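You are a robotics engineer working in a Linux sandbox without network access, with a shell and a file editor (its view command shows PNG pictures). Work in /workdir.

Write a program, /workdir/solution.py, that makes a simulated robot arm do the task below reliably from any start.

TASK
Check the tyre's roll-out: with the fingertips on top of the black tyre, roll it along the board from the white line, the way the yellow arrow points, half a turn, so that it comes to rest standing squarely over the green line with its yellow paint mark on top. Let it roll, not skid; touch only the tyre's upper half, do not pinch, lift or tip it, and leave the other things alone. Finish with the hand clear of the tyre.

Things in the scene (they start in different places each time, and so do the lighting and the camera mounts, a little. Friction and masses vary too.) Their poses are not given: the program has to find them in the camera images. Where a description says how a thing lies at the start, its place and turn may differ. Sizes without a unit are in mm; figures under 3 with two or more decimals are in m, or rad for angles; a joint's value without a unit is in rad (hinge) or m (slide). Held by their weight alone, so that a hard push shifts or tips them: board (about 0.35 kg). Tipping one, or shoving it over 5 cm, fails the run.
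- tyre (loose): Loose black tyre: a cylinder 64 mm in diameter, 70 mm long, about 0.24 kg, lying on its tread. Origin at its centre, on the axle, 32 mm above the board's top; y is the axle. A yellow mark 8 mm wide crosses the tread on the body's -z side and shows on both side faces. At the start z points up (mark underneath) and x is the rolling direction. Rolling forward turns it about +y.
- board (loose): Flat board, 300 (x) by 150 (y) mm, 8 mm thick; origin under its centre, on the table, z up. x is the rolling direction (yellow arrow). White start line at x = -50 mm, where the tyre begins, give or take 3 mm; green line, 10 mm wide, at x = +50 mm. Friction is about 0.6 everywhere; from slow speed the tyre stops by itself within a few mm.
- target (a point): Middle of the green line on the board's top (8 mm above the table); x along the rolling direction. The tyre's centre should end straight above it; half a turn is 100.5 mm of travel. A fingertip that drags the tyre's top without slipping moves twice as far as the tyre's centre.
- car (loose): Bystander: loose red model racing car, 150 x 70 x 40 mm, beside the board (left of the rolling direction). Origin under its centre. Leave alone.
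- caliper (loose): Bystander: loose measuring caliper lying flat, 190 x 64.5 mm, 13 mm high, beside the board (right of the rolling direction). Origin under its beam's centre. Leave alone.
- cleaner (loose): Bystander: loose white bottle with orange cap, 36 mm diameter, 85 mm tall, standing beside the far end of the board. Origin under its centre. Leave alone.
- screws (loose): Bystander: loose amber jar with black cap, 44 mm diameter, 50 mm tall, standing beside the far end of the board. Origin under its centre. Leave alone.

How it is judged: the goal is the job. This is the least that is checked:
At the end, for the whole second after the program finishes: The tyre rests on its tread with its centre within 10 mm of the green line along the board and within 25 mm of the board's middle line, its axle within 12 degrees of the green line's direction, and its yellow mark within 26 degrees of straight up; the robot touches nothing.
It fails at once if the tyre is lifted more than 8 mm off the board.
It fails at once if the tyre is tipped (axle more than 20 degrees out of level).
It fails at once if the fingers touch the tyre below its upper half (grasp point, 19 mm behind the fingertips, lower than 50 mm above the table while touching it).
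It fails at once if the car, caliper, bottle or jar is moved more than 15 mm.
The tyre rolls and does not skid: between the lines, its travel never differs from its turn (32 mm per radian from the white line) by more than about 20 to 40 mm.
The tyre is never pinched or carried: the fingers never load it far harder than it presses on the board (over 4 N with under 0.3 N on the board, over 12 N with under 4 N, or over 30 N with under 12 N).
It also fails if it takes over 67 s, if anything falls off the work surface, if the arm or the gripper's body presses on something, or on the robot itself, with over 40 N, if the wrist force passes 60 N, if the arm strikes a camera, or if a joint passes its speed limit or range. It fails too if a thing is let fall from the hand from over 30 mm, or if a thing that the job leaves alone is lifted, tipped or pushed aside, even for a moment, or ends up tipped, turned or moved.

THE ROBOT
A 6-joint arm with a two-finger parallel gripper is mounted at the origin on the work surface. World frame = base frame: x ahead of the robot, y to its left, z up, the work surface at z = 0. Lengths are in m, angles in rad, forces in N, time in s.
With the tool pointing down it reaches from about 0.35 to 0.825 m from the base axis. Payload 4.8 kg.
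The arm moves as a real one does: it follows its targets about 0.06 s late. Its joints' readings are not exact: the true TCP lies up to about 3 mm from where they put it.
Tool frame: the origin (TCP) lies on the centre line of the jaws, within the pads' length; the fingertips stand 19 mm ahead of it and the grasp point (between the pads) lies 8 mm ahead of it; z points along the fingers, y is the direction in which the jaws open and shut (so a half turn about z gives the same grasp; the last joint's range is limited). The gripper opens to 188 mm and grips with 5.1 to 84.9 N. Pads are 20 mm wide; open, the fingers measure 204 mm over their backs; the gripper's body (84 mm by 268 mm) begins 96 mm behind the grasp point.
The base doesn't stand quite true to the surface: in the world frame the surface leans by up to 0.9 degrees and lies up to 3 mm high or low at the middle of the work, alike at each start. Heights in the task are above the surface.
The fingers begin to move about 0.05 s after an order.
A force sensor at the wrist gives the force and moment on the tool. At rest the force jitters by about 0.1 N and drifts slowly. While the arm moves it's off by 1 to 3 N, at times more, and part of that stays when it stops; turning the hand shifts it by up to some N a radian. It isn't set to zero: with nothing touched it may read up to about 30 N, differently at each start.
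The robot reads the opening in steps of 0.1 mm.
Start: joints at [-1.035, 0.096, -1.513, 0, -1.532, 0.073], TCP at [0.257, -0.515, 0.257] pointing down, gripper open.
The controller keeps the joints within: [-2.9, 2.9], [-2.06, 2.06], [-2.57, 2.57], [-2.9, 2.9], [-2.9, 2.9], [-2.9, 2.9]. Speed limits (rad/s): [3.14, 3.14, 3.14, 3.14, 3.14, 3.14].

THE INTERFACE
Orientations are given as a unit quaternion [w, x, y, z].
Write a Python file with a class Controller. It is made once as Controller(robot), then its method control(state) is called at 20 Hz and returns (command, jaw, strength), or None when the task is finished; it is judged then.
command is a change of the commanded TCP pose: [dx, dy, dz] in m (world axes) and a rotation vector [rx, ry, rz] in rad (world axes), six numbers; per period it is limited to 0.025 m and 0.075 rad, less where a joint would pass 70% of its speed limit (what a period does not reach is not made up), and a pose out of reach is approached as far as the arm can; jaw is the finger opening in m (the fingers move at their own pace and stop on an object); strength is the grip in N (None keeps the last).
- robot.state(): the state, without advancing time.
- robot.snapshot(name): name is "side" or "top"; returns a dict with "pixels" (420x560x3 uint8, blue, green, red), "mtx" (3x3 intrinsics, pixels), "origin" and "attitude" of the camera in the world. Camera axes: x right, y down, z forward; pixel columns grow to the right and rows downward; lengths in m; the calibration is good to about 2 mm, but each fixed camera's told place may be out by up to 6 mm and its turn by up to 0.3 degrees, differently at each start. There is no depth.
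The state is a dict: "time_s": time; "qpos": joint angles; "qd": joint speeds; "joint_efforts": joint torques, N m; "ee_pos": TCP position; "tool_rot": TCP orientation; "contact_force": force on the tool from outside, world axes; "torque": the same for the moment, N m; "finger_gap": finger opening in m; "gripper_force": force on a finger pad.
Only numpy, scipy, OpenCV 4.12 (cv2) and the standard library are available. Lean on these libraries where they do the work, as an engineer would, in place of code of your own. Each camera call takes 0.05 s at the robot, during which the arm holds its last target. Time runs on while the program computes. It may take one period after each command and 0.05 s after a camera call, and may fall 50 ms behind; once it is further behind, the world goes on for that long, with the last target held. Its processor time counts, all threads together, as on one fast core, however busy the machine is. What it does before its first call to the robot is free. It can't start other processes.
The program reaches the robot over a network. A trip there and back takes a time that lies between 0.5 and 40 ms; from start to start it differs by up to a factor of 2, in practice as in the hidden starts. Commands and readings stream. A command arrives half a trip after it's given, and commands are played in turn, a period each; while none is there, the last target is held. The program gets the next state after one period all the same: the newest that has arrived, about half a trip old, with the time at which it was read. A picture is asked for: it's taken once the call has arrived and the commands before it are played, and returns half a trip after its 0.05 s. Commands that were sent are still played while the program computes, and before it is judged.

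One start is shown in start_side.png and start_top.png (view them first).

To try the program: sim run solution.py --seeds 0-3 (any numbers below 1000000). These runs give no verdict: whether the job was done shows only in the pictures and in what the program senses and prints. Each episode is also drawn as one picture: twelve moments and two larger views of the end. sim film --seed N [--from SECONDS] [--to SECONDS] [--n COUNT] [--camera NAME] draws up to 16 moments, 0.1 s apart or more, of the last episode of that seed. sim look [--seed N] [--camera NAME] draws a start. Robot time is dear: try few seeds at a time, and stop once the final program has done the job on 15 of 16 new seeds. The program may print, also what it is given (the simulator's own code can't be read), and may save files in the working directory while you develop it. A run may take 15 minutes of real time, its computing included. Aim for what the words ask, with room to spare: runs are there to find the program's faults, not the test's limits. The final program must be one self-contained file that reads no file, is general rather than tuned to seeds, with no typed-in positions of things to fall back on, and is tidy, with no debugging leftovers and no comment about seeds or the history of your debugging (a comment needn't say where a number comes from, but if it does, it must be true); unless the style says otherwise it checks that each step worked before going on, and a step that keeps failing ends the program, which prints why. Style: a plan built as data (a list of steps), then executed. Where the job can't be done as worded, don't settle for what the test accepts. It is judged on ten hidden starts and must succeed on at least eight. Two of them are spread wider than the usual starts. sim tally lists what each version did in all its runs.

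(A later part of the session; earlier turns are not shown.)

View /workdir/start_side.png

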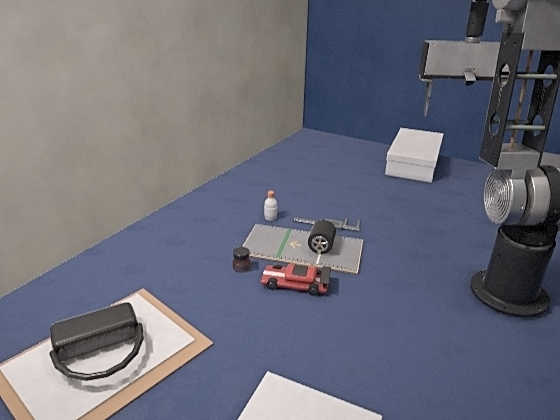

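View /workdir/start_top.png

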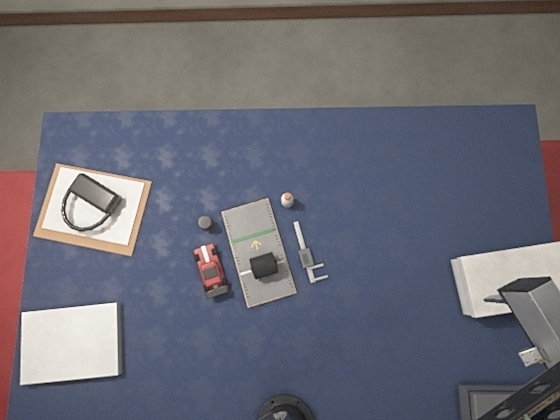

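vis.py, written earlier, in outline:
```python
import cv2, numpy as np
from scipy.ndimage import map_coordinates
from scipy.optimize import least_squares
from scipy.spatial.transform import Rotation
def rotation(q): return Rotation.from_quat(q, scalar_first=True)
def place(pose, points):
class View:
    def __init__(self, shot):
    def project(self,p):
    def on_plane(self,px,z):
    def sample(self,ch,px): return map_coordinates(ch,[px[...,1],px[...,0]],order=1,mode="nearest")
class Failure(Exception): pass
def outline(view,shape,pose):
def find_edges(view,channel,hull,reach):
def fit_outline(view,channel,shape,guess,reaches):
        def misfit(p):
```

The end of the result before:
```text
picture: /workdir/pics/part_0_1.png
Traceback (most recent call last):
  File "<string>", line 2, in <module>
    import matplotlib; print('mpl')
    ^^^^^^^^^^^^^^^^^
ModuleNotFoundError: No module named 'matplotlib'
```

```bash
cd /workdir; cat > pl2.py <<'E'
import pickle,numpy as np,sys
from vis import rotation
L=pickle.load(open('data/log.pkl','rb'))
np.set_printoptions(precision=2,suppress=True,linewidth=200)
p0=L[0][1]['ee_pos']
for i,(t,s,c) in enumerate(L):
    if t=='tare': f0=s['contact_force'];q0=s['qpos']
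    if (32.9<s['time_s']<33.7 or 37<s['time_s']<39.3) and i%2 or 33.7<s['time_s']<37 and i%8==0: print(t,round(s['time_s'],2),(s['ee_pos']-c-p0)*1e3,round((s['contact_force']-f0)[2],1),(s['qpos']-q0)*1e3,s['joint_efforts'],rotation(s['tool_rot']).apply([0,0,1e3])[:2])
print(q0)
E
python3 pl2.py
```

View /workdir/pics/part_0_1.png

```text
press 32.94 [-0.6  -1.8   5.07] 8.5 [  0.39  12.84 -12.65  -0.61  25.52  -0.94] [ 1.94 -3.12 10.33 -0.23  1.42  0.15] [ 1.28 -1.16]
press 33.04 [-0.6  -1.79  5.06] 8.3 [  0.41  12.84 -12.65  -0.62  25.53  -0.94] [ 1.93 -3.12 10.33 -0.23  1.43  0.15] [ 1.29 -1.16]
roll 33.14 [-1.08 -2.3   5.06] 8.4 [  0.41  12.84 -12.65  -0.61  25.54  -0.95] [ 1.94 -3.13 10.35 -0.23  1.42  0.15] [ 1.29 -1.16]
roll 33.24 [-1.99 -3.26  4.83] 13.3 [  0.61  13.6  -12.24  -0.8   25.39  -0.82] [ 4.16 -1.41 14.64 -0.22  1.45  0.16] [ 0.84 -1.41]
roll 33.34 [-2.63 -3.8   4.34] 17.9 [  1.76  15.31 -11.04  -1.21  25.3    0.86] [ 4.49  0.78 16.21 -0.22  1.39  0.15] [ 0.29 -1.88]
roll 33.44 [-2.64 -3.83  4.24] 17.1 [ 3.4  17.63 -8.51 -1.12 25.36  2.59] [ 4.19  0.47 16.34 -0.23  1.19  0.15] [ 0.57 -1.76]
roll 33.54 [-2.57 -3.8   4.15] 16.6 [ 5.15 20.13 -5.75 -1.05 25.4   4.33] [ 4.1   0.2  16.5  -0.23  1.01  0.15] [ 0.84 -1.64]
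roll 33.64 [-2.51 -3.75  4.05] 16.7 [ 6.92 22.7  -2.98 -0.97 25.44  6.08] [ 4.04 -0.08 16.68 -0.23  0.84  0.16] [ 1.08 -1.53]
roll 34.09 [-2.27 -3.55  3.65] 13.6 [14.93 34.56  9.47 -0.87 25.68 13.83] [ 3.99 -1.28 17.47 -0.23  0.2   0.15] [ 1.89 -1.29]
roll 34.49 [-2.23 -3.55  3.29] 12.1 [21.67 45.38 20.39 -0.85 25.8  20.61] [ 4.04 -2.26 18.13 -0.23 -0.17  0.15] [ 2.12 -1.22]
roll 34.89 [-2.25 -3.63  2.99] 10.0 [28.2  56.35 31.3  -0.92 25.86 27.28] [ 4.17 -3.13 18.73 -0.23 -0.44  0.14] [ 2.14 -1.26]
roll 35.29 [-2.25 -3.7   2.78] 9.5 [34.63 67.4  42.34 -0.98 25.89 33.79] [ 4.28 -3.78 19.09 -0.22 -0.64  0.14] [ 2.17 -1.3 ]
roll 35.69 [-2.23 -3.75  2.63] 9.8 [40.95 78.51 53.51 -1.01 25.91 40.19] [ 4.37 -4.3  19.34 -0.24 -0.79  0.15] [ 2.26 -1.3 ]
roll 36.09 [-2.17 -3.77  2.53] 8.3 [47.21 89.64 64.81 -1.04 25.88 46.46] [ 4.42 -4.79 19.55 -0.24 -0.81  0.15] [ 2.42 -1.28]
roll 36.49 [-2.33 -4.03  2.48] 8.6 [ 52.99 100.82  76.22  -1.08  25.11  52.59] [ 4.49 -5.22 19.64 -0.24 -0.76  0.15] [ 1.9  -1.42]
roll 36.89 [-2.24 -4.02  2.38] 8.1 [ 59.02 112.11  87.63  -1.02  25.25  58.66] [ 4.42 -5.73 19.83 -0.24 -0.83  0.15] [ 2.15 -1.3 ]
roll 37.04 [-2.11 -3.94  2.3 ] 8.0 [ 61.33 116.38  91.88  -0.95  25.69  60.94] [ 4.31 -5.97 19.97 -0.25 -0.83  0.15] [ 2.54 -1.14]
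roll 37.14 [-2.01 -3.88  2.25] 7.4 [ 62.87 119.23  94.71  -0.9   26.04  62.45] [ 4.25 -6.14 20.08 -0.25 -0.82  0.15] [ 2.85 -1.02]
roll 37.24 [-1.92 -3.82  2.18] 7.3 [ 64.41 122.11  97.52  -0.86  26.41  63.94] [ 4.18 -6.32 20.2  -0.24 -0.83  0.14] [ 3.15 -0.91]
roll 37.34 [-1.83 -3.76  2.12] 6.9 [ 65.93 124.99 100.33  -0.81  26.8   65.44] [ 4.13 -6.51 20.32 -0.24 -0.83  0.14] [ 3.45 -0.79]
roll 37.44 [-1.73 -3.7   2.04] 7.1 [ 67.44 127.88 103.13  -0.75  27.21  66.92] [ 4.09 -6.69 20.45 -0.25 -0.82  0.14] [ 3.75 -0.66]
roll 37.54 [-1.64 -3.65  1.97] 6.4 [ 68.94 130.79 105.93  -0.72  27.63  68.4 ] [ 4.04 -6.89 20.6  -0.25 -0.83  0.14] [ 4.05 -0.55]
roll 37.64 [-1.56 -3.6   1.89] 6.3 [ 70.43 133.7  108.71  -0.67  28.05  69.86] [ 4.01 -7.1  20.75 -0.25 -0.82  0.14] [ 4.32 -0.44]
roll 37.74 [-1.48 -3.55  1.81] 5.5 [ 71.93 136.62 111.49  -0.64  28.48  71.32] [ 3.98 -7.31 20.92 -0.24 -0.83  0.14] [ 4.59 -0.34]
roll 37.84 [-1.35 -3.45  1.71] 6.1 [ 73.47 139.57 114.26  -0.61  29.07  72.79] [ 3.98 -7.55 21.09 -0.25 -0.84  0.14] [ 5.   -0.21]
roll 37.94 [-1.06 -3.19  1.59] 5.8 [ 75.26 142.52 116.98  -0.58  30.3   74.68] [ 3.98 -7.84 21.34 -0.24 -0.83  0.14] [5.96 0.05]
roll 38.04 [-0.65 -2.72  1.53] 3.3 [ 77.39 145.63 119.87  -0.62  31.75  76.67] [ 3.98 -8.64 22.02 -0.22 -1.14  0.15] [7.18 0.32]
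roll 38.14 [-1.43 -3.33  1.85] 2.0 [ 78.17 148.93 123.65  -0.82  28.07  77.95] [ 4.5  -9.57 23.   -0.12 -1.04  0.15] [ 4.1 -0.6]
roll 38.24 [-2.04 -4.31  2.22] 0.4 [ 77.95 152.16 127.38  -0.62  24.82  79.54] [  4.49 -10.25  23.96  -0.03  -0.8    0.14] [ 1.39 -1.06]
roll 38.34 [-2.18 -4.61  2.62] 0.2 [ 78.85 155.25 131.02  -0.57  23.22  81.15] [  4.49 -10.7   24.4    0.02  -0.78   0.15] [ 0.35 -1.26]
roll 38.44 [-2.01 -4.06  3.2 ] 0.3 [ 81.17 158.15 134.79  -0.54  22.62  82.67] [  4.2  -10.65  24.25   0.07  -0.79   0.15] [ 0.61 -1.17]
roll 38.54 [-1.91 -3.56  3.61] 0.1 [ 83.44 161.05 138.24  -0.53  22.3   84.14] [  4.23 -10.74  24.27   0.12  -0.78   0.14] [ 0.83 -1.11]
roll 38.64 [-1.88 -3.23  3.86] 0.1 [ 85.43 164.01 141.4   -0.55  22.18  85.59] [  4.24 -10.84  24.28   0.18  -0.79   0.14] [ 0.92 -1.1 ]
roll 38.74 [-1.91 -2.9   3.96] 0.8 [ 87.16 167.   144.42  -0.1   22.18  87.01] [  4.22 -10.94  24.3   -0.02  -0.76   0.15] [ 0.84 -0.68]
roll 38.84 [-1.95 -2.77  4.02] 0.2 [ 88.71 170.03 147.34   0.05  22.19  88.41] [  4.29 -11.05  24.31  -0.06  -0.72   0.15] [ 0.72 -0.58]
roll 38.94 [-1.99 -2.74  4.09] 0.1 [ 90.15 173.05 150.25   0.04  22.18  89.8 ] [  4.27 -11.12  24.3   -0.11  -0.63   0.15] [ 0.6  -0.61]
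roll 39.04 [-2.06 -2.76  4.1 ] 0.2 [ 91.53 176.11 153.09   0.05  22.18  91.18] [  4.27 -11.23  24.31  -0.14  -0.5    0.14] [ 0.39 -0.66]
roll 39.14 [-2.13 -2.79  4.11] 0.3 [ 92.87 179.16 155.93   0.04  22.18  92.55] [  4.27 -11.32  24.3   -0.19  -0.33   0.15] [ 0.19 -0.71]
roll 39.24 [-2.18 -2.81  4.11] 0.3 [ 94.21 182.21 158.79   0.05  22.18  93.93] [  4.29 -11.41  24.31  -0.23  -0.13   0.15] [ 0.01 -0.75]
[ 0.16 -0.07 -1.98 -0.   -1.23 -0.65]
```

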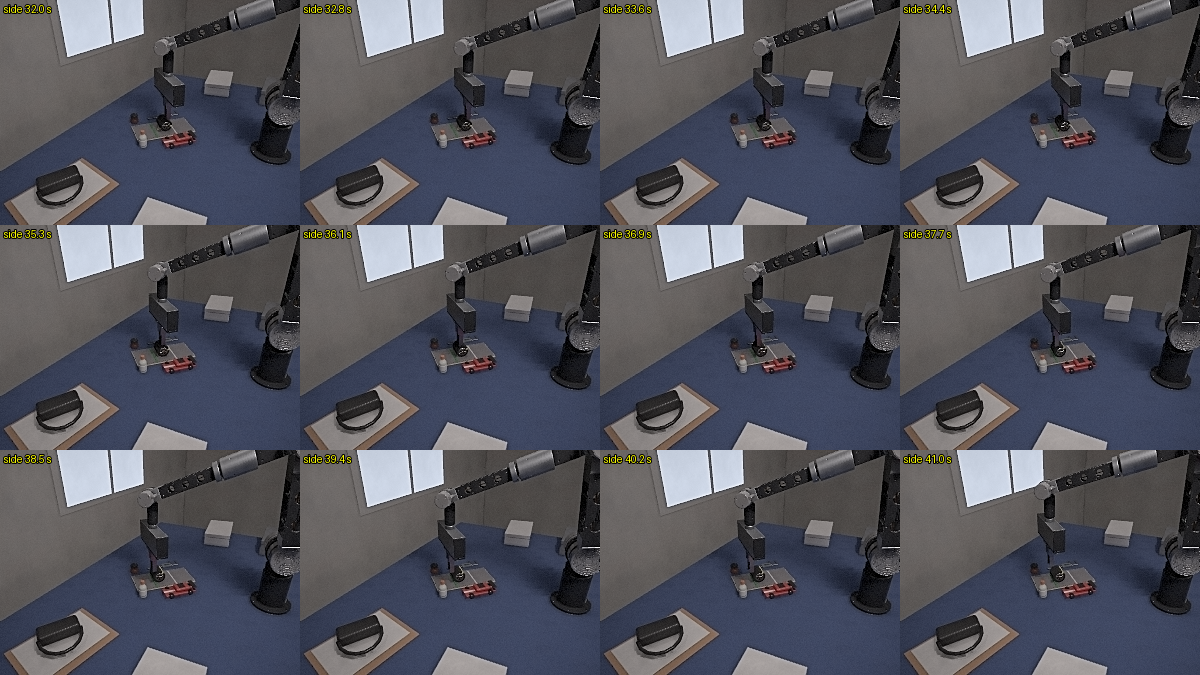

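```bash
cd /workdir; cat > solution.py <<'E'
"""Roll a tyre half a turn along its board, with the fingertips on its top.

A fingertip travels twice as far as the tyre's centre, so it soon runs off the
top. The half turn is therefore made in short strokes: land just behind the
top, drag forward under a light regulated load, lift off, look, repeat.

A planar pose is (x, y, yaw). The tyre's pose is kept in the board's frame, in
which the errors of a camera's calibration cancel.
"""
from dataclasses import dataclass
from typing import Callable

import cv2
import numpy as np
from scipy.ndimage import map_coordinates
from scipy.optimize import least_squares
from scipy.spatial.transform import Rotation

# The scene and the hand (m).
TYRE_RADIUS, TYRE_LENGTH = 0.032, 0.070
BOARD_LENGTH, BOARD_WIDTH, BOARD_TOP = 0.300, 0.150, 0.008
GREEN_X = 0.050
TIP_AHEAD = 0.019
TIP_HALF_FLAT = 0.009
TOUCH_Z = BOARD_TOP + 2 * TYRE_RADIUS + TIP_AHEAD

# Free motion (m, rad, s).
PERIOD = 0.05
JAW, GRIP = 0.024, 20.0
TRAVEL_Z = 0.22
HOVER = 0.035
SWING_ASIDE = -0.55
MOVE_SPEED, TURN_SPEED, MOVE_ACCEL = 0.25, 0.8, 0.5

# Strokes (m, s, N).
MAX_STROKE = 0.027
LAND_SPEED, ROLL_SPEED, LIFT_SPEED = 0.005, 0.016, 0.006
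TOUCH_FORCE, ROLL_FORCE, MAX_FORCE = 3.0, 9.0, 28.0
FORCE_GAIN = 0.0008  # m/s per N
MAX_DROP = 0.018

# Checks.
TRIM_TOLERANCE = 0.003
STROKE_TOLERANCE = 0.007
END_TOLERANCE = (0.006, 0.020, np.radians(9))
MARK_TOLERANCE = np.radians(18)
ATTEMPTS = 3
LAST_STROKE_TIME, LAST_RETRY_TIME = 54.0, 56.0


class StepFailed(Exception):
    """A step did not have its intended effect."""


# ---------------------------------------------------------------- geometry

def place(pose, points):
    """Carry 3-D points from the frame of a planar pose into its parent frame."""
    return Rotation.from_euler("z", pose[2]).apply(points) + [pose[0], pose[1], 0.0]


def compose(parent, pose):
    return np.r_[place(parent, [pose[0], pose[1], 0.0])[:2], parent[2] + pose[2]]


def relative(parent, pose):
    offset = Rotation.from_euler("z", -parent[2]).apply(np.r_[pose[:2] - parent[:2], 0.0])
    return np.r_[offset[:2], pose[2] - parent[2]]


def tread_point(angle, y):
    """A point of the tread, `angle` ahead of the top."""
    return [TYRE_RADIUS * np.sin(angle), y, BOARD_TOP + TYRE_RADIUS * (1 + np.cos(angle))]


def tip_drop(lead):
    """How far below the tyre's top the flat fingertips rest when `lead` ahead of the axle."""
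    overhang = np.clip(np.abs(lead) - TIP_HALF_FLAT, 0.0, TYRE_RADIUS)
    return TYRE_RADIUS - np.sqrt(TYRE_RADIUS ** 2 - overhang ** 2)


def hand_yaw(heading, position):
    """Of the two hand yaws that put the jaws along the axle, the one that twists the wrist less."""
    azimuth = np.arctan2(position[1], position[0])
    return azimuth + (heading - azimuth + np.pi / 2) % np.pi - np.pi / 2


BOARD_SHAPE = np.array([[x * BOARD_LENGTH / 2, y * BOARD_WIDTH / 2, z]
                        for x in (-1, 1) for y in (-1, 1) for z in (0.0, BOARD_TOP)])
TYRE_SHAPE = np.array([tread_point(angle, y * TYRE_LENGTH / 2)
                       for angle in np.linspace(0, 2 * np.pi, 32, endpoint=False) for y in (-1, 1)])


# ------------------------------------------------------------------ vision

class View:
    """One picture, split into log-colour channels whose contrasts do not depend on exposure."""

    def __init__(self, shot):
        self.mtx = np.asarray(shot["mtx"])
        self.origin = np.asarray(shot["origin"])
        self.axes = Rotation.from_quat(shot["attitude"], scalar_first=True).as_matrix()
        smooth = cv2.GaussianBlur(shot["pixels"].astype(np.float32), (0, 0), 0.7)
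        blue, green, red = cv2.split(np.log(smooth + 8.0))
        self.dark = -(blue + green + red) / 3
        self.green = green - np.maximum(red, blue)
        self.warm = red - blue

    def project(self, points):
        rays = (points - self.origin) @ self.axes @ self.mtx.T
        return rays[..., :2] / rays[..., 2:]

    def on_plane(self, pixels, z):
        rays = np.c_[pixels, np.ones(len(pixels))] @ np.linalg.inv(self.mtx).T @ self.axes.T
        return self.origin + rays * (z - self.origin[2]) / rays[:, 2:]

    def outline(self, shape, pose):
        return cv2.convexHull(self.project(place(pose, shape)).astype(np.float32))[:, 0]


def sample(channel, pixels):
    return map_coordinates(channel, [pixels[..., 1], pixels[..., 0]], order=1, mode="nearest")


def find_edges(channel, outline, reach, count):
    """Look across an outline at `count` places for where the channel falls fastest outwards."""
    ring = np.vstack([outline, outline[:1]]).astype(float)
    sides = np.diff(ring, axis=0)
    lengths = np.linalg.norm(sides, axis=1)
    corners = np.r_[0.0, np.cumsum(lengths)]
    arc = np.linspace(0, corners[-1], count, endpoint=False)
    side = np.searchsorted(corners, arc, side="right") - 1
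    tangents = sides[side] / lengths[side, None]
    points = ring[side] + tangents * (arc - corners[side])[:, None]
    normals = np.c_[tangents[:, 1], -tangents[:, 0]][:, None]
    offsets = np.linspace(-reach, reach, 20 * reach + 1)
    probes = points[:, None] + offsets[:, None] * normals
    fall = sample(channel, probes - normals / 2) - sample(channel, probes + normals / 2)
    best = fall.argmax(axis=1)
    found = (best > 0) & (best < len(offsets) - 1) & (fall.max(axis=1) > 0.03)
    return probes[np.arange(count), best][found]


def fit_outline(view, channel, shape, guess, count=100):
    """Fit a convex shape's planar pose to the picture's edges.

    Returns the pose and the share of the outline that lies on an edge. A fourth
    parameter absorbs the even swelling or shrinking of the outline by blur.
    """
    units = np.array([0.003, 0.003, 0.05, 1.0])
    params = np.r_[guess, 0.0]

    def misfit(change, edges):
        trial = params + (change - 1) * units
        outline = view.outline(shape, trial)
        return np.array([cv2.pointPolygonTest(outline, tuple(e), True) for e in edges]) + trial[3]

    for reach in (6, 3, 2):
        edges = find_edges(channel, view.outline(shape, params), reach, count)
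        if len(edges) < count / 4:
            return params[:3], 0.0
        fit = least_squares(misfit, np.ones(4), args=(edges,), diff_step=0.02,
                            loss="cauchy", f_scale=0.5, max_nfev=15)
        params = params + (fit.x - 1) * units
    return params[:3], np.sum(np.abs(fit.fun) < 1.0) / count


def board_guesses(view):
    """The two board poses that go with each green streak of about the line's length."""
    ridge = cv2.morphologyEx(view.green, cv2.MORPH_TOPHAT, np.ones((11, 11), np.uint8))
    mask = ((view.green > 0.05) & (ridge > 0.07)).astype(np.uint8)
    _, labels, stats, _ = cv2.connectedComponentsWithStats(mask)
    guesses = []
    for label in 1 + np.argsort(-stats[1:, cv2.CC_STAT_AREA])[:4]:
        points = view.on_plane(np.argwhere(labels == label)[:, ::-1], BOARD_TOP)[:, :2]
        centre = points.mean(axis=0)
        axes = np.linalg.svd(points - centre, full_matrices=False)[2]
        if 0.6 < np.ptp(points @ axes[0]) / BOARD_WIDTH < 1.3:
            guesses += [np.r_[centre - GREEN_X * ahead, np.arctan2(ahead[1], ahead[0])]
                        for ahead in (axes[1], -axes[1])]
    return guesses


def fit_board(view, guesses, least_share):
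    """The board's pose as this camera sees it, or None."""
    fits = [fit_outline(view, view.warm, BOARD_SHAPE, guess) for guess in guesses]
    pose, share = max(fits, key=lambda fit: fit[1], default=(None, 0.0))
    return pose if share >= least_share else None


def guess_tyre(view, board):
    """The place on the board where a tyre would cover the darkest pixels."""
    tread = np.array([tread_point(angle, y) for angle in np.linspace(-1, 1, 5)
                      for y in np.linspace(-0.03, 0.03, 5)])
    spots = np.mgrid[-0.11:0.11:0.004, -0.04:0.04:0.004, 0:1].reshape(3, -1).T
    points = place(board, (spots[:, None] + tread).reshape(-1, 3))
    darkness = sample(view.dark, view.project(points)).reshape(len(spots), -1).mean(axis=1)
    return spots[darkness.argmax()]


def fit_tyre(view, board, guess):
    """The tyre's pose on the board, or None."""
    pose, share = fit_outline(view, view.dark, TYRE_SHAPE, compose(board, guess))
    return relative(board, pose) if share >= 0.65 else None


def mark_angle(view, tyre):
    """How far the yellow mark stands ahead of straight up, or None if it is not seen."""
    angles = np.radians(np.arange(-50, 51))
    tread = [tread_point(angle, y) for angle in angles for y in np.linspace(-0.025, 0.025, 11)]
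    warmth = sample(view.warm, view.project(place(tyre, tread))).reshape(len(angles), -1).mean(axis=1)
    return angles[warmth.argmax()] if np.ptp(warmth) > 0.15 else None


def fuse_boards(sightings):
    """Average (view, board pose) pairs, trusting a slanted view less along its line of sight."""
    weights = []
    for view, pose in sightings:
        ray = np.r_[pose[:2], BOARD_TOP] - view.origin
        ray /= np.linalg.norm(ray)
        weights.append(np.eye(2) - np.outer(ray[:2], ray[:2]))
    moment = sum(weight @ pose[:2] for weight, (_, pose) in zip(weights, sightings))
    return np.r_[np.linalg.solve(sum(weights), moment), sightings[0][1][2]]


# -------------------------------------------------------------- controller

@dataclass
class Step:
    name: str
    action: Callable  # a generator of hand moves (dx, dy, dz, dyaw), one per period
    args: tuple = ()


class Controller:
    def __init__(self, robot):
        self.robot = robot
        self.state = None
        self.target = None          # commanded hand (x, y, z, yaw)
        self.force_zero = np.zeros(3)
        self.board = None           # in the world, from both cameras
        self.board_top = None       # as the top camera sees it
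        self.board_side = None      # as the side camera sees it
        self.side_bias = None       # top camera's tyre pose minus the side camera's
        self.tyre = None            # on the board
        self.mark = None
        self.touch_z = None         # TCP height with the fingertips on the tyre's top
        self.aim_offset = 0.0       # the tyre as felt minus as seen, along the board
        self.over_board = False
        self.plan = [Step("find the board and the tyre", self.survey),
                     Step("plan the strokes", self.extend_plan)]
        self.moves = self.execute()

    def control(self, state):
        self.state = state
        if self.target is None:
            self.target = self.hand()
        move = next(self.moves, None)
        if move is None:
            return None
        self.target = self.target + move
        return np.r_[move[:3], 0.0, 0.0, move[3]], JAW, GRIP

    def extend_plan(self):
        """Add equal strokes up to the green line, then the trimming and the last check."""
        count = int(np.ceil(abs(GREEN_X - self.tyre[0]) / MAX_STROKE))
        stops = np.linspace(self.tyre[0], GREEN_X, count + 1)[1:]
        self.plan += [Step(f"stroke {i + 1} of {count}", self.roll_to, (stop,))
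                      for i, stop in enumerate(stops)]
        self.plan += [Step("inspect from above", self.survey),
                      Step("trim onto the green line", self.trim),
                      Step("check the result", self.check_result)]
        yield from self.hold(1)

    def execute(self):
        """Run the plan. A failed step is tried again after a fresh look from above."""
        for step in self.plan:
            for attempt in range(ATTEMPTS):
                try:
                    if attempt and step.action != self.survey:
                        yield from self.survey()
                    yield from step.action(*step.args)
                    break
                except StepFailed as failure:
                    print(f"{step.name}: {failure}")
                    yield from self.rise()
                    if attempt == ATTEMPTS - 1 or self.state["time_s"] > LAST_RETRY_TIME:
                        print(f"Giving up: '{step.name}' keeps failing or time is short.")
                        return
        print("Done.")

    # Sensing and free motion.

    def hand(self):
        """The measured (x, y, z, yaw), with the yaw unwrapped about the base's direction."""
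        position = np.asarray(self.state["ee_pos"])
        ahead = Rotation.from_quat(self.state["tool_rot"], scalar_first=True).apply([1.0, 0.0, 0.0])
        azimuth = np.arctan2(position[1], position[0])
        twist = (np.arctan2(ahead[1], ahead[0]) - azimuth + np.pi) % (2 * np.pi) - np.pi
        return np.r_[position, azimuth + twist]

    def load(self):
        """The upward force on the fingertips; fails if the whole force is too high."""
        force = self.state["contact_force"] - self.force_zero
        if np.linalg.norm(force) > MAX_FORCE:
            raise StepFailed(f"{np.linalg.norm(force):.0f} N on the fingers")
        return force[2]

    def hold(self, periods):
        for _ in range(periods):
            yield np.zeros(4)

    def tare(self):
        readings = []
        for move in self.hold(4):
            yield move
            readings.append(self.state["contact_force"])
        self.force_zero = np.mean(readings, axis=0)

    def glide(self, goal):
        """Take the commanded pose smoothly along a straight line."""
        change = goal - self.target
        distance = np.linalg.norm(change[:3])
        duration = max(distance / MOVE_SPEED, abs(change[3]) / TURN_SPEED,
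                       np.pi * np.sqrt(distance / (2 * MOVE_ACCEL)), PERIOD)
        phases = np.linspace(0, np.pi, int(np.ceil(duration / PERIOD)) + 1)
        for share in np.diff(-np.cos(phases) / 2):
            yield share * change

    def move_to(self, goal):
        """Glide to a pose and make sure that the hand got there."""
        for _ in range(ATTEMPTS):
            yield from self.glide(goal)
            yield from self.hold(5)
            if np.linalg.norm((self.hand() - goal)[:3]) < 0.002:
                return
            yield from self.hold(5)
            self.target = self.hand()
        if np.linalg.norm((self.hand() - goal)[:3]) > 0.004:
            raise StepFailed("the hand does not reach its place")

    def rise(self):
        yield from self.glide(np.r_[self.target[:2], max(self.target[2], TRAVEL_Z), self.target[3]])

    def stand_aside(self):
        """Swing about the base, out of the top camera's view of the board."""
        yield from self.rise()
        x, y, yaw = compose([0.0, 0.0, SWING_ASIDE], self.target[[0, 1, 3]])
        yield from self.glide(np.array([x, y, self.target[2], yaw]))
        yield from self.hold(3)
        self.over_board = False

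    # Looking.

    def survey(self):
        """Measure the board, the tyre and its mark with the hand out of the way."""
        if self.over_board:
            yield from self.stand_aside()
        top, side = (View(self.robot.snapshot(name)) for name in ("top", "side"))
        board = fit_board(top, board_guesses(top) if self.board is None else [self.board_top], 0.75)
        if board is None:
            raise StepFailed("the board is not seen")
        tyre = fit_tyre(top, board, guess_tyre(top, board))
        if tyre is None:
            raise StepFailed("the tyre is not seen on the board")
        self.board_top, self.tyre = board, tyre
        self.mark = mark_angle(top, compose(board, tyre))

        self.board_side = fit_board(side, [board], 0.5)
        side_tyre = None if self.board_side is None else fit_tyre(side, self.board_side, tyre)
        if side_tyre is not None and np.linalg.norm((tyre - side_tyre)[:2]) < STROKE_TOLERANCE:
            self.side_bias = tyre - side_tyre
            self.board = fuse_boards([(top, board), (side, self.board_side)])
        else:
            self.side_bias = None
            self.board = board
        yield from self.hold(1)

    def confirm_tyre(self, expected):
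        """Check a stroke with the side camera, or from above if that is in doubt."""
        if self.side_bias is not None:
            side = View(self.robot.snapshot("side"))
            seen = fit_tyre(side, self.board_side, expected - self.side_bias)
            if seen is not None:
                seen = seen + self.side_bias
                if np.all(np.abs(seen - expected) < [STROKE_TOLERANCE, STROKE_TOLERANCE, 0.1]):
                    self.tyre = seen
                    return
        yield from self.survey()
        if abs(self.tyre[0] - expected[0]) > STROKE_TOLERANCE:
            raise StepFailed(f"the tyre is {1000 * (self.tyre[0] - expected[0]):+.0f} mm from its stop")

    # Rolling.

    def roll_to(self, stop):
        """One stroke along the tyre's own heading, towards x = `stop` on the board."""
        if self.state["time_s"] > LAST_STROKE_TIME:
            raise StepFailed("no time is left for a stroke")
        if abs(self.tyre[2]) > np.radians(20):
            raise StepFailed("the tyre lies askew")
        travel = np.clip((stop - self.tyre[0]) / np.cos(self.tyre[2]), -1.2 * MAX_STROKE, 1.2 * MAX_STROKE)
        if abs(travel) < TRIM_TOLERANCE / 2:
            return
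        tyre = compose(self.board, self.tyre)
        yield from self.approach(place(tyre, [self.aim_offset - travel / 2, 0.0, 0.0]), tyre[2])
        yield from self.land()
        track = yield from self.drag(tyre, travel)
        yield from self.lift_off()
        self.feel_top(tyre, track)
        yield from self.confirm_tyre(compose(self.tyre, [travel, 0.0, 0.0]))

    def approach(self, spot, heading):
        """Bring the fingertips, side by side along the axle, just above the landing spot."""
        height = TOUCH_Z + 0.010 if self.touch_z is None else self.touch_z + 0.005
        goal = np.r_[spot[:2], height, hand_yaw(heading, spot)]
        if not self.over_board:
            self.over_board = True
            yield from self.glide(np.r_[goal[:2], TRAVEL_Z, goal[3]])
            yield from self.move_to(goal + [0.0, 0.0, HOVER, 0.0])
        yield from self.move_to(goal)
        if abs(self.state["finger_gap"] - JAW) > 0.004:
            raise StepFailed("the jaws are not at their rolling width")

    def land(self):
        yield from self.tare()
        while self.load() < TOUCH_FORCE:
            if self.target[2] < TOUCH_Z - MAX_DROP:
                raise StepFailed("no tyre under the fingertips")
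            yield np.array([0.0, 0.0, -LAND_SPEED * PERIOD, 0.0])
        yield from self.hold(3)

    def drag(self, tyre, travel):
        """Move the fingertips by twice `travel`, following the tread at a steady load.

        Returns their measured track as rows of (distance ahead of the axle's start, height).
        """
        sign = np.sign(travel)
        heading = np.array([np.cos(tyre[2]), np.sin(tyre[2])])
        start = self.hand()
        track, speed, unloaded = [], 0.0, 0
        for _ in range(int((2 * abs(travel) / ROLL_SPEED + 3.0) / PERIOD)):
            hand, load = self.hand(), self.load()
            moved = (hand - start)[:2] @ heading
            track.append(((hand[:2] - tyre[:2]) @ heading, hand[2]))
            remaining = sign * (2 * travel - moved)
            if remaining < 0.001:
                yield from self.hold(2)
                return np.array(track)
            unloaded = unloaded + 1 if load < TOUCH_FORCE / 2 else 0
            if unloaded > 10 or hand[2] < TOUCH_Z - MAX_DROP:
                raise StepFailed("the fingertips lost the tyre")
            speed = min(ROLL_SPEED, speed + ROLL_SPEED / 6, 2.5 * remaining + 0.001)
            advance = sign * speed * PERIOD
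            lead = (moved - travel) / 2
            climb = tip_drop(lead) - tip_drop(lead + advance / 2)
            climb += FORCE_GAIN * (load - ROLL_FORCE) * PERIOD
            yield np.r_[advance * heading, climb, 0.0]
        raise StepFailed("the stroke stalled")

    def lift_off(self):
        """Unload slowly, so that the tyre is left at rest, then rise clear of it."""
        free = 0
        for _ in range(int(0.012 / (LIFT_SPEED * PERIOD))):
            free = free + 1 if self.load() < TOUCH_FORCE / 2 else 0
            if free > 2:
                break
            yield np.array([0.0, 0.0, LIFT_SPEED * PERIOD, 0.0])
        yield from self.glide(self.target + [0.0, 0.0, HOVER, 0.0])
        yield from self.hold(2)

    def feel_top(self, tyre, track):
        """Refine the place and height of the tyre's top from the arch that the fingertips traced."""
        along, height = track.T
        leads = (along + along[0]) / 2

        def misfit(params):
            top, offset, lean = params
            arch = top + lean * (along - along[-1]) - tip_drop(leads - offset)
            return np.r_[(arch - height) / 0.0006, (offset - self.aim_offset) / 0.005, lean / 0.01]

        fit = least_squares(misfit, [height.max(), self.aim_offset, 0.0], x_scale=[0.001, 0.005, 0.01])
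        self.touch_z = fit.x[0]
        self.aim_offset = np.clip(fit.x[1], -0.015, 0.015)

    def trim(self):
        if abs(self.tyre[0] - GREEN_X) > TRIM_TOLERANCE and self.state["time_s"] < LAST_STROKE_TIME - 5.0:
            yield from self.roll_to(GREEN_X)
            yield from self.survey()

    def check_result(self):
        yield from self.hold(1)
        error = self.tyre - [GREEN_X, 0.0, 0.0]
        mark = "not seen" if self.mark is None else f"{np.degrees(self.mark):+.0f} deg from the top"
        summary = (f"tyre {1000 * error[0]:+.1f} mm from the green line, {1000 * error[1]:+.1f} mm from "
                   f"the middle, {np.degrees(error[2]):+.1f} deg from square, mark {mark}")
        if np.any(np.abs(error) > END_TOLERANCE) or self.mark is None or abs(self.mark) > MARK_TOLERANCE:
            raise StepFailed(summary)
        print(summary)
E
cat > mkdev.sh <<'E'
cp solution.py dev.py; cat >> dev.py <<'F'

import pickle
_Base=Controller
class Controller(_Base):
    def __init__(s,robot):
        s.log=[]; s.shots=[]; s.ph=''
        class R:
            def snapshot(_,n):
                x=robot.snapshot(n); s.shots.append((n,x)); return x
        super().__init__(R())
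    def control(s,st):
        r=super().control(st)
        s.log.append((s.ph,st,s.target.copy(),s.force_zero))
        if r is None:
            n='data/run_%d_%d.pkl'%tuple(s.shots[0][1]['origin'][[0,2]]*1e4); print(n); pickle.dump((s.log,s.shots),open(n,'wb'))
        return r
    def land(s):
        s.ph='land'; yield from super().land()
    def lift_off(s):
        s.ph='lift'; yield from super().lift_off(); s.ph=''
    def drag(s,tyre,travel):
        s.ph='drag'; i=len(s.log); tr=yield from super().drag(tyre,travel)
        F=np.array([l[1]['contact_force']-l[3] for l in s.log[i:]]); lat=F@[-np.sin(tyre[2]),np.cos(tyre[2]),0]
        print(' t%.1f travel %.1f Fz %.1f..%.1f end %.1f lat %.1f..%.1f'%(s.state['time_s'],travel*1e3,F[:,2].min(),F[:,2].max(),F[-1,2],lat.min(),lat.max()),'z',((tr[np.linspace(0,len(tr)-1,7).astype(int),1]-tr[:,1].max())*1e3).round(1),end=' ')
        return tr
    def confirm_tyre(s,e):
        yield from super().confirm_tyre(e)
        print('off %.1f top %.1f'%(s.aim_offset*1e3,s.touch_z*1e3),'seen',(s.tyre*[1e3,1e3,57.3]).round(1),'err %.1f'%((s.tyre-e)[0]*1e3))
    def survey(s):
        yield from super().survey()
        U=[1e3,1e3,57.3]
        print('survey t%.1f'%s.state['time_s'],(s.board*U).round(1),(s.tyre*U).round(1),None if s.side_bias is None else (s.side_bias*U).round(1))
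F
E
sh mkdev.sh; sim run dev.py --seeds 2-4
```

```text
seed 2: ran (41.13 s, 0.24 s of it while the program computed)
  peaks (forces smoothed over 0.04 s; joint_speed as a share of its limit): {'wrist_N': 14.64, 'joint_speed': 0.22}
  printed:
    survey t0.3 [ 588.2 -146.6  -42.1] [-48.9   2.5  -2.1] [ 2.3 -0.4  0.7]
     t11.9 travel 24.7 Fz 5.3..14.5 end 6.4 lat -0.7..2.0 z [-0.  -0.1 -0.  -0.  -0.  -0.2 -1.1] off -4.8 top 88.0 seen [-23.1   1.3   1.7] err 1.0
     t19.1 travel 23.7 Fz 4.6..15.2 end 8.4 lat -1.5..0.8 z [-0.1 -0.3 -0.1 -0.1 -0.  -0.1 -0.4] off -7.4 top 88.2 seen [-1.   0.3 -0.2] err -1.6
     t26.8 travel 26.3 Fz 5.1..15.1 end 9.0 lat -3.1..-0.2 z [-0.8 -0.7 -0.2 -0.1 -0.1  0.  -0.1] off -4.0 top 88.3 seen [22.5 -0.  -1.4] err -2.8
     t34.8 travel 27.5 Fz 5.3..14.2 end 7.8 lat -1.3..0.6 z [-0.6 -0.5 -0.2 -0.1 -0.  -0.  -0.5] survey t39.5 [ 586.9 -149.4  -42. ] [50.5 -2.6 -2.1] None
    off -2.3 top 88.3 seen [50.5 -2.6 -2.1] err 0.5
    survey t39.8 [ 586.9 -149.3  -42. ] [50.6 -2.6 -1.9] None
    tyre +0.6 mm from the green line, -2.6 mm from the middle, -1.9 deg from square, mark +13 deg from the top
    Done.
    data/run_3661_11990.pkl
seed 3: ran (41.45 s, 0.18 s of it while the program computed)
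  peaks (forces smoothed over 0.04 s; joint_speed as a share of its limit): {'wrist_N': 14.74, 'joint_speed': 0.19}
  printed:
    survey t0.3 [ 585.  -189.5    8.3] [-52.8  -0.8  -3.5] [ 1.6  0.1 -1.1]
     t12.0 travel 25.7 Fz 5.0..14.6 end 7.9 lat -0.3..1.7 z [-0.  -0.1 -0.  -0.  -0.  -0.2 -1. ] off -4.1 top 88.1 seen [-26.8  -2.5  -3.1] err 0.3
     t19.7 travel 25.5 Fz 5.8..15.8 end 8.9 lat -0.1..5.6 z [-0.5 -0.5 -0.1 -0.1 -0.  -0.  -0.3] off -1.6 top 88.2 seen [-2.8 -4.8 -3.9] err -1.4
     t27.6 travel 27.2 Fz 5.7..15.2 end 8.0 lat 0.6..5.4 z [-0.3 -0.3 -0.1 -0.   0.  -0.1 -0.7] off -3.7 top 88.5 seen [24.4 -8.  -3.8] err 0.1
     t35.3 travel 25.6 Fz 5.2..14.5 end 8.5 lat 0.2..4.9 z [-0.4 -0.4 -0.1 -0.1 -0.  -0.1 -0.4] off -2.3 top 88.4 seen [ 50.8 -11.4  -1. ] err 0.8
    survey t40.1 [ 585.3 -193.2    8.4] [48.8 -4.8 -3.1] [-0.4  2.3 -2.7]
    tyre -1.2 mm from the green line, -4.8 mm from the middle, -3.1 deg from square, mark -12 deg from the top
    Done.
    data/run_3791_12000.pkl
seed 4: ran (42.06 s, 0.28 s of it while the program computed)
  peaks (forces smoothed over 0.04 s; joint_speed as a share of its limit): {'wrist_N': 14.45, 'joint_speed': 0.27}
  printed:
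    survey t0.3 [596.6  39.9 -43.5] [-48.6  -1.6  -2.3] [ 2.5 -0.1 -0.5]
     t12.8 travel 24.7 Fz 5.7..14.6 end 9.4 lat -0.4..1.1 z [-1.  -1.1 -0.3 -0.1 -0.  -0.  -0. ] off 4.8 top 87.9 seen [-23.5  -1.9  -1.4] err 0.5
     t20.2 travel 24.2 Fz 5.1..15.5 end 7.7 lat -0.7..1.5 z [-0.1 -0.3 -0.1 -0.1 -0.  -0.1 -0.6] off 2.0 top 88.0 seen [-1.5 -3.3 -1.6] err -2.2
     t28.1 travel 26.8 Fz 4.7..14.3 end 9.0 lat -1.0..0.8 z [-0.8 -0.9 -0.2 -0.1 -0.  -0.  -0.2] off 5.7 top 88.0 seen [24.4 -3.7 -2.3] err -1.0
     t35.8 travel 25.7 Fz 5.7..13.7 end 8.2 lat -1.8..0.4 z [-0.3 -0.4 -0.1 -0.  -0.  -0.  -0.4] survey t40.4 [594.8  36.2 -43.5] [50.8 -4.3 -2. ] None
    off 7.6 top 88.1 seen [50.8 -4.3 -2. ] err 0.8
    survey t40.7 [594.8  36.3 -43.5] [50.8 -4.7 -2.4] None
    tyre +0.8 mm from the green line, -4.7 mm from the middle, -2.4 deg from square, mark +14 deg from the top
    Done.
    data/run_3557_11971.pkl
seed 2 drawn, picture: /workdir/pics/film_12_2.png
seed 3 drawn, picture: /workdir/pics/film_12_3.png
seed 4 drawn, picture: /workdir/pics/film_12_4.png
3 run
```

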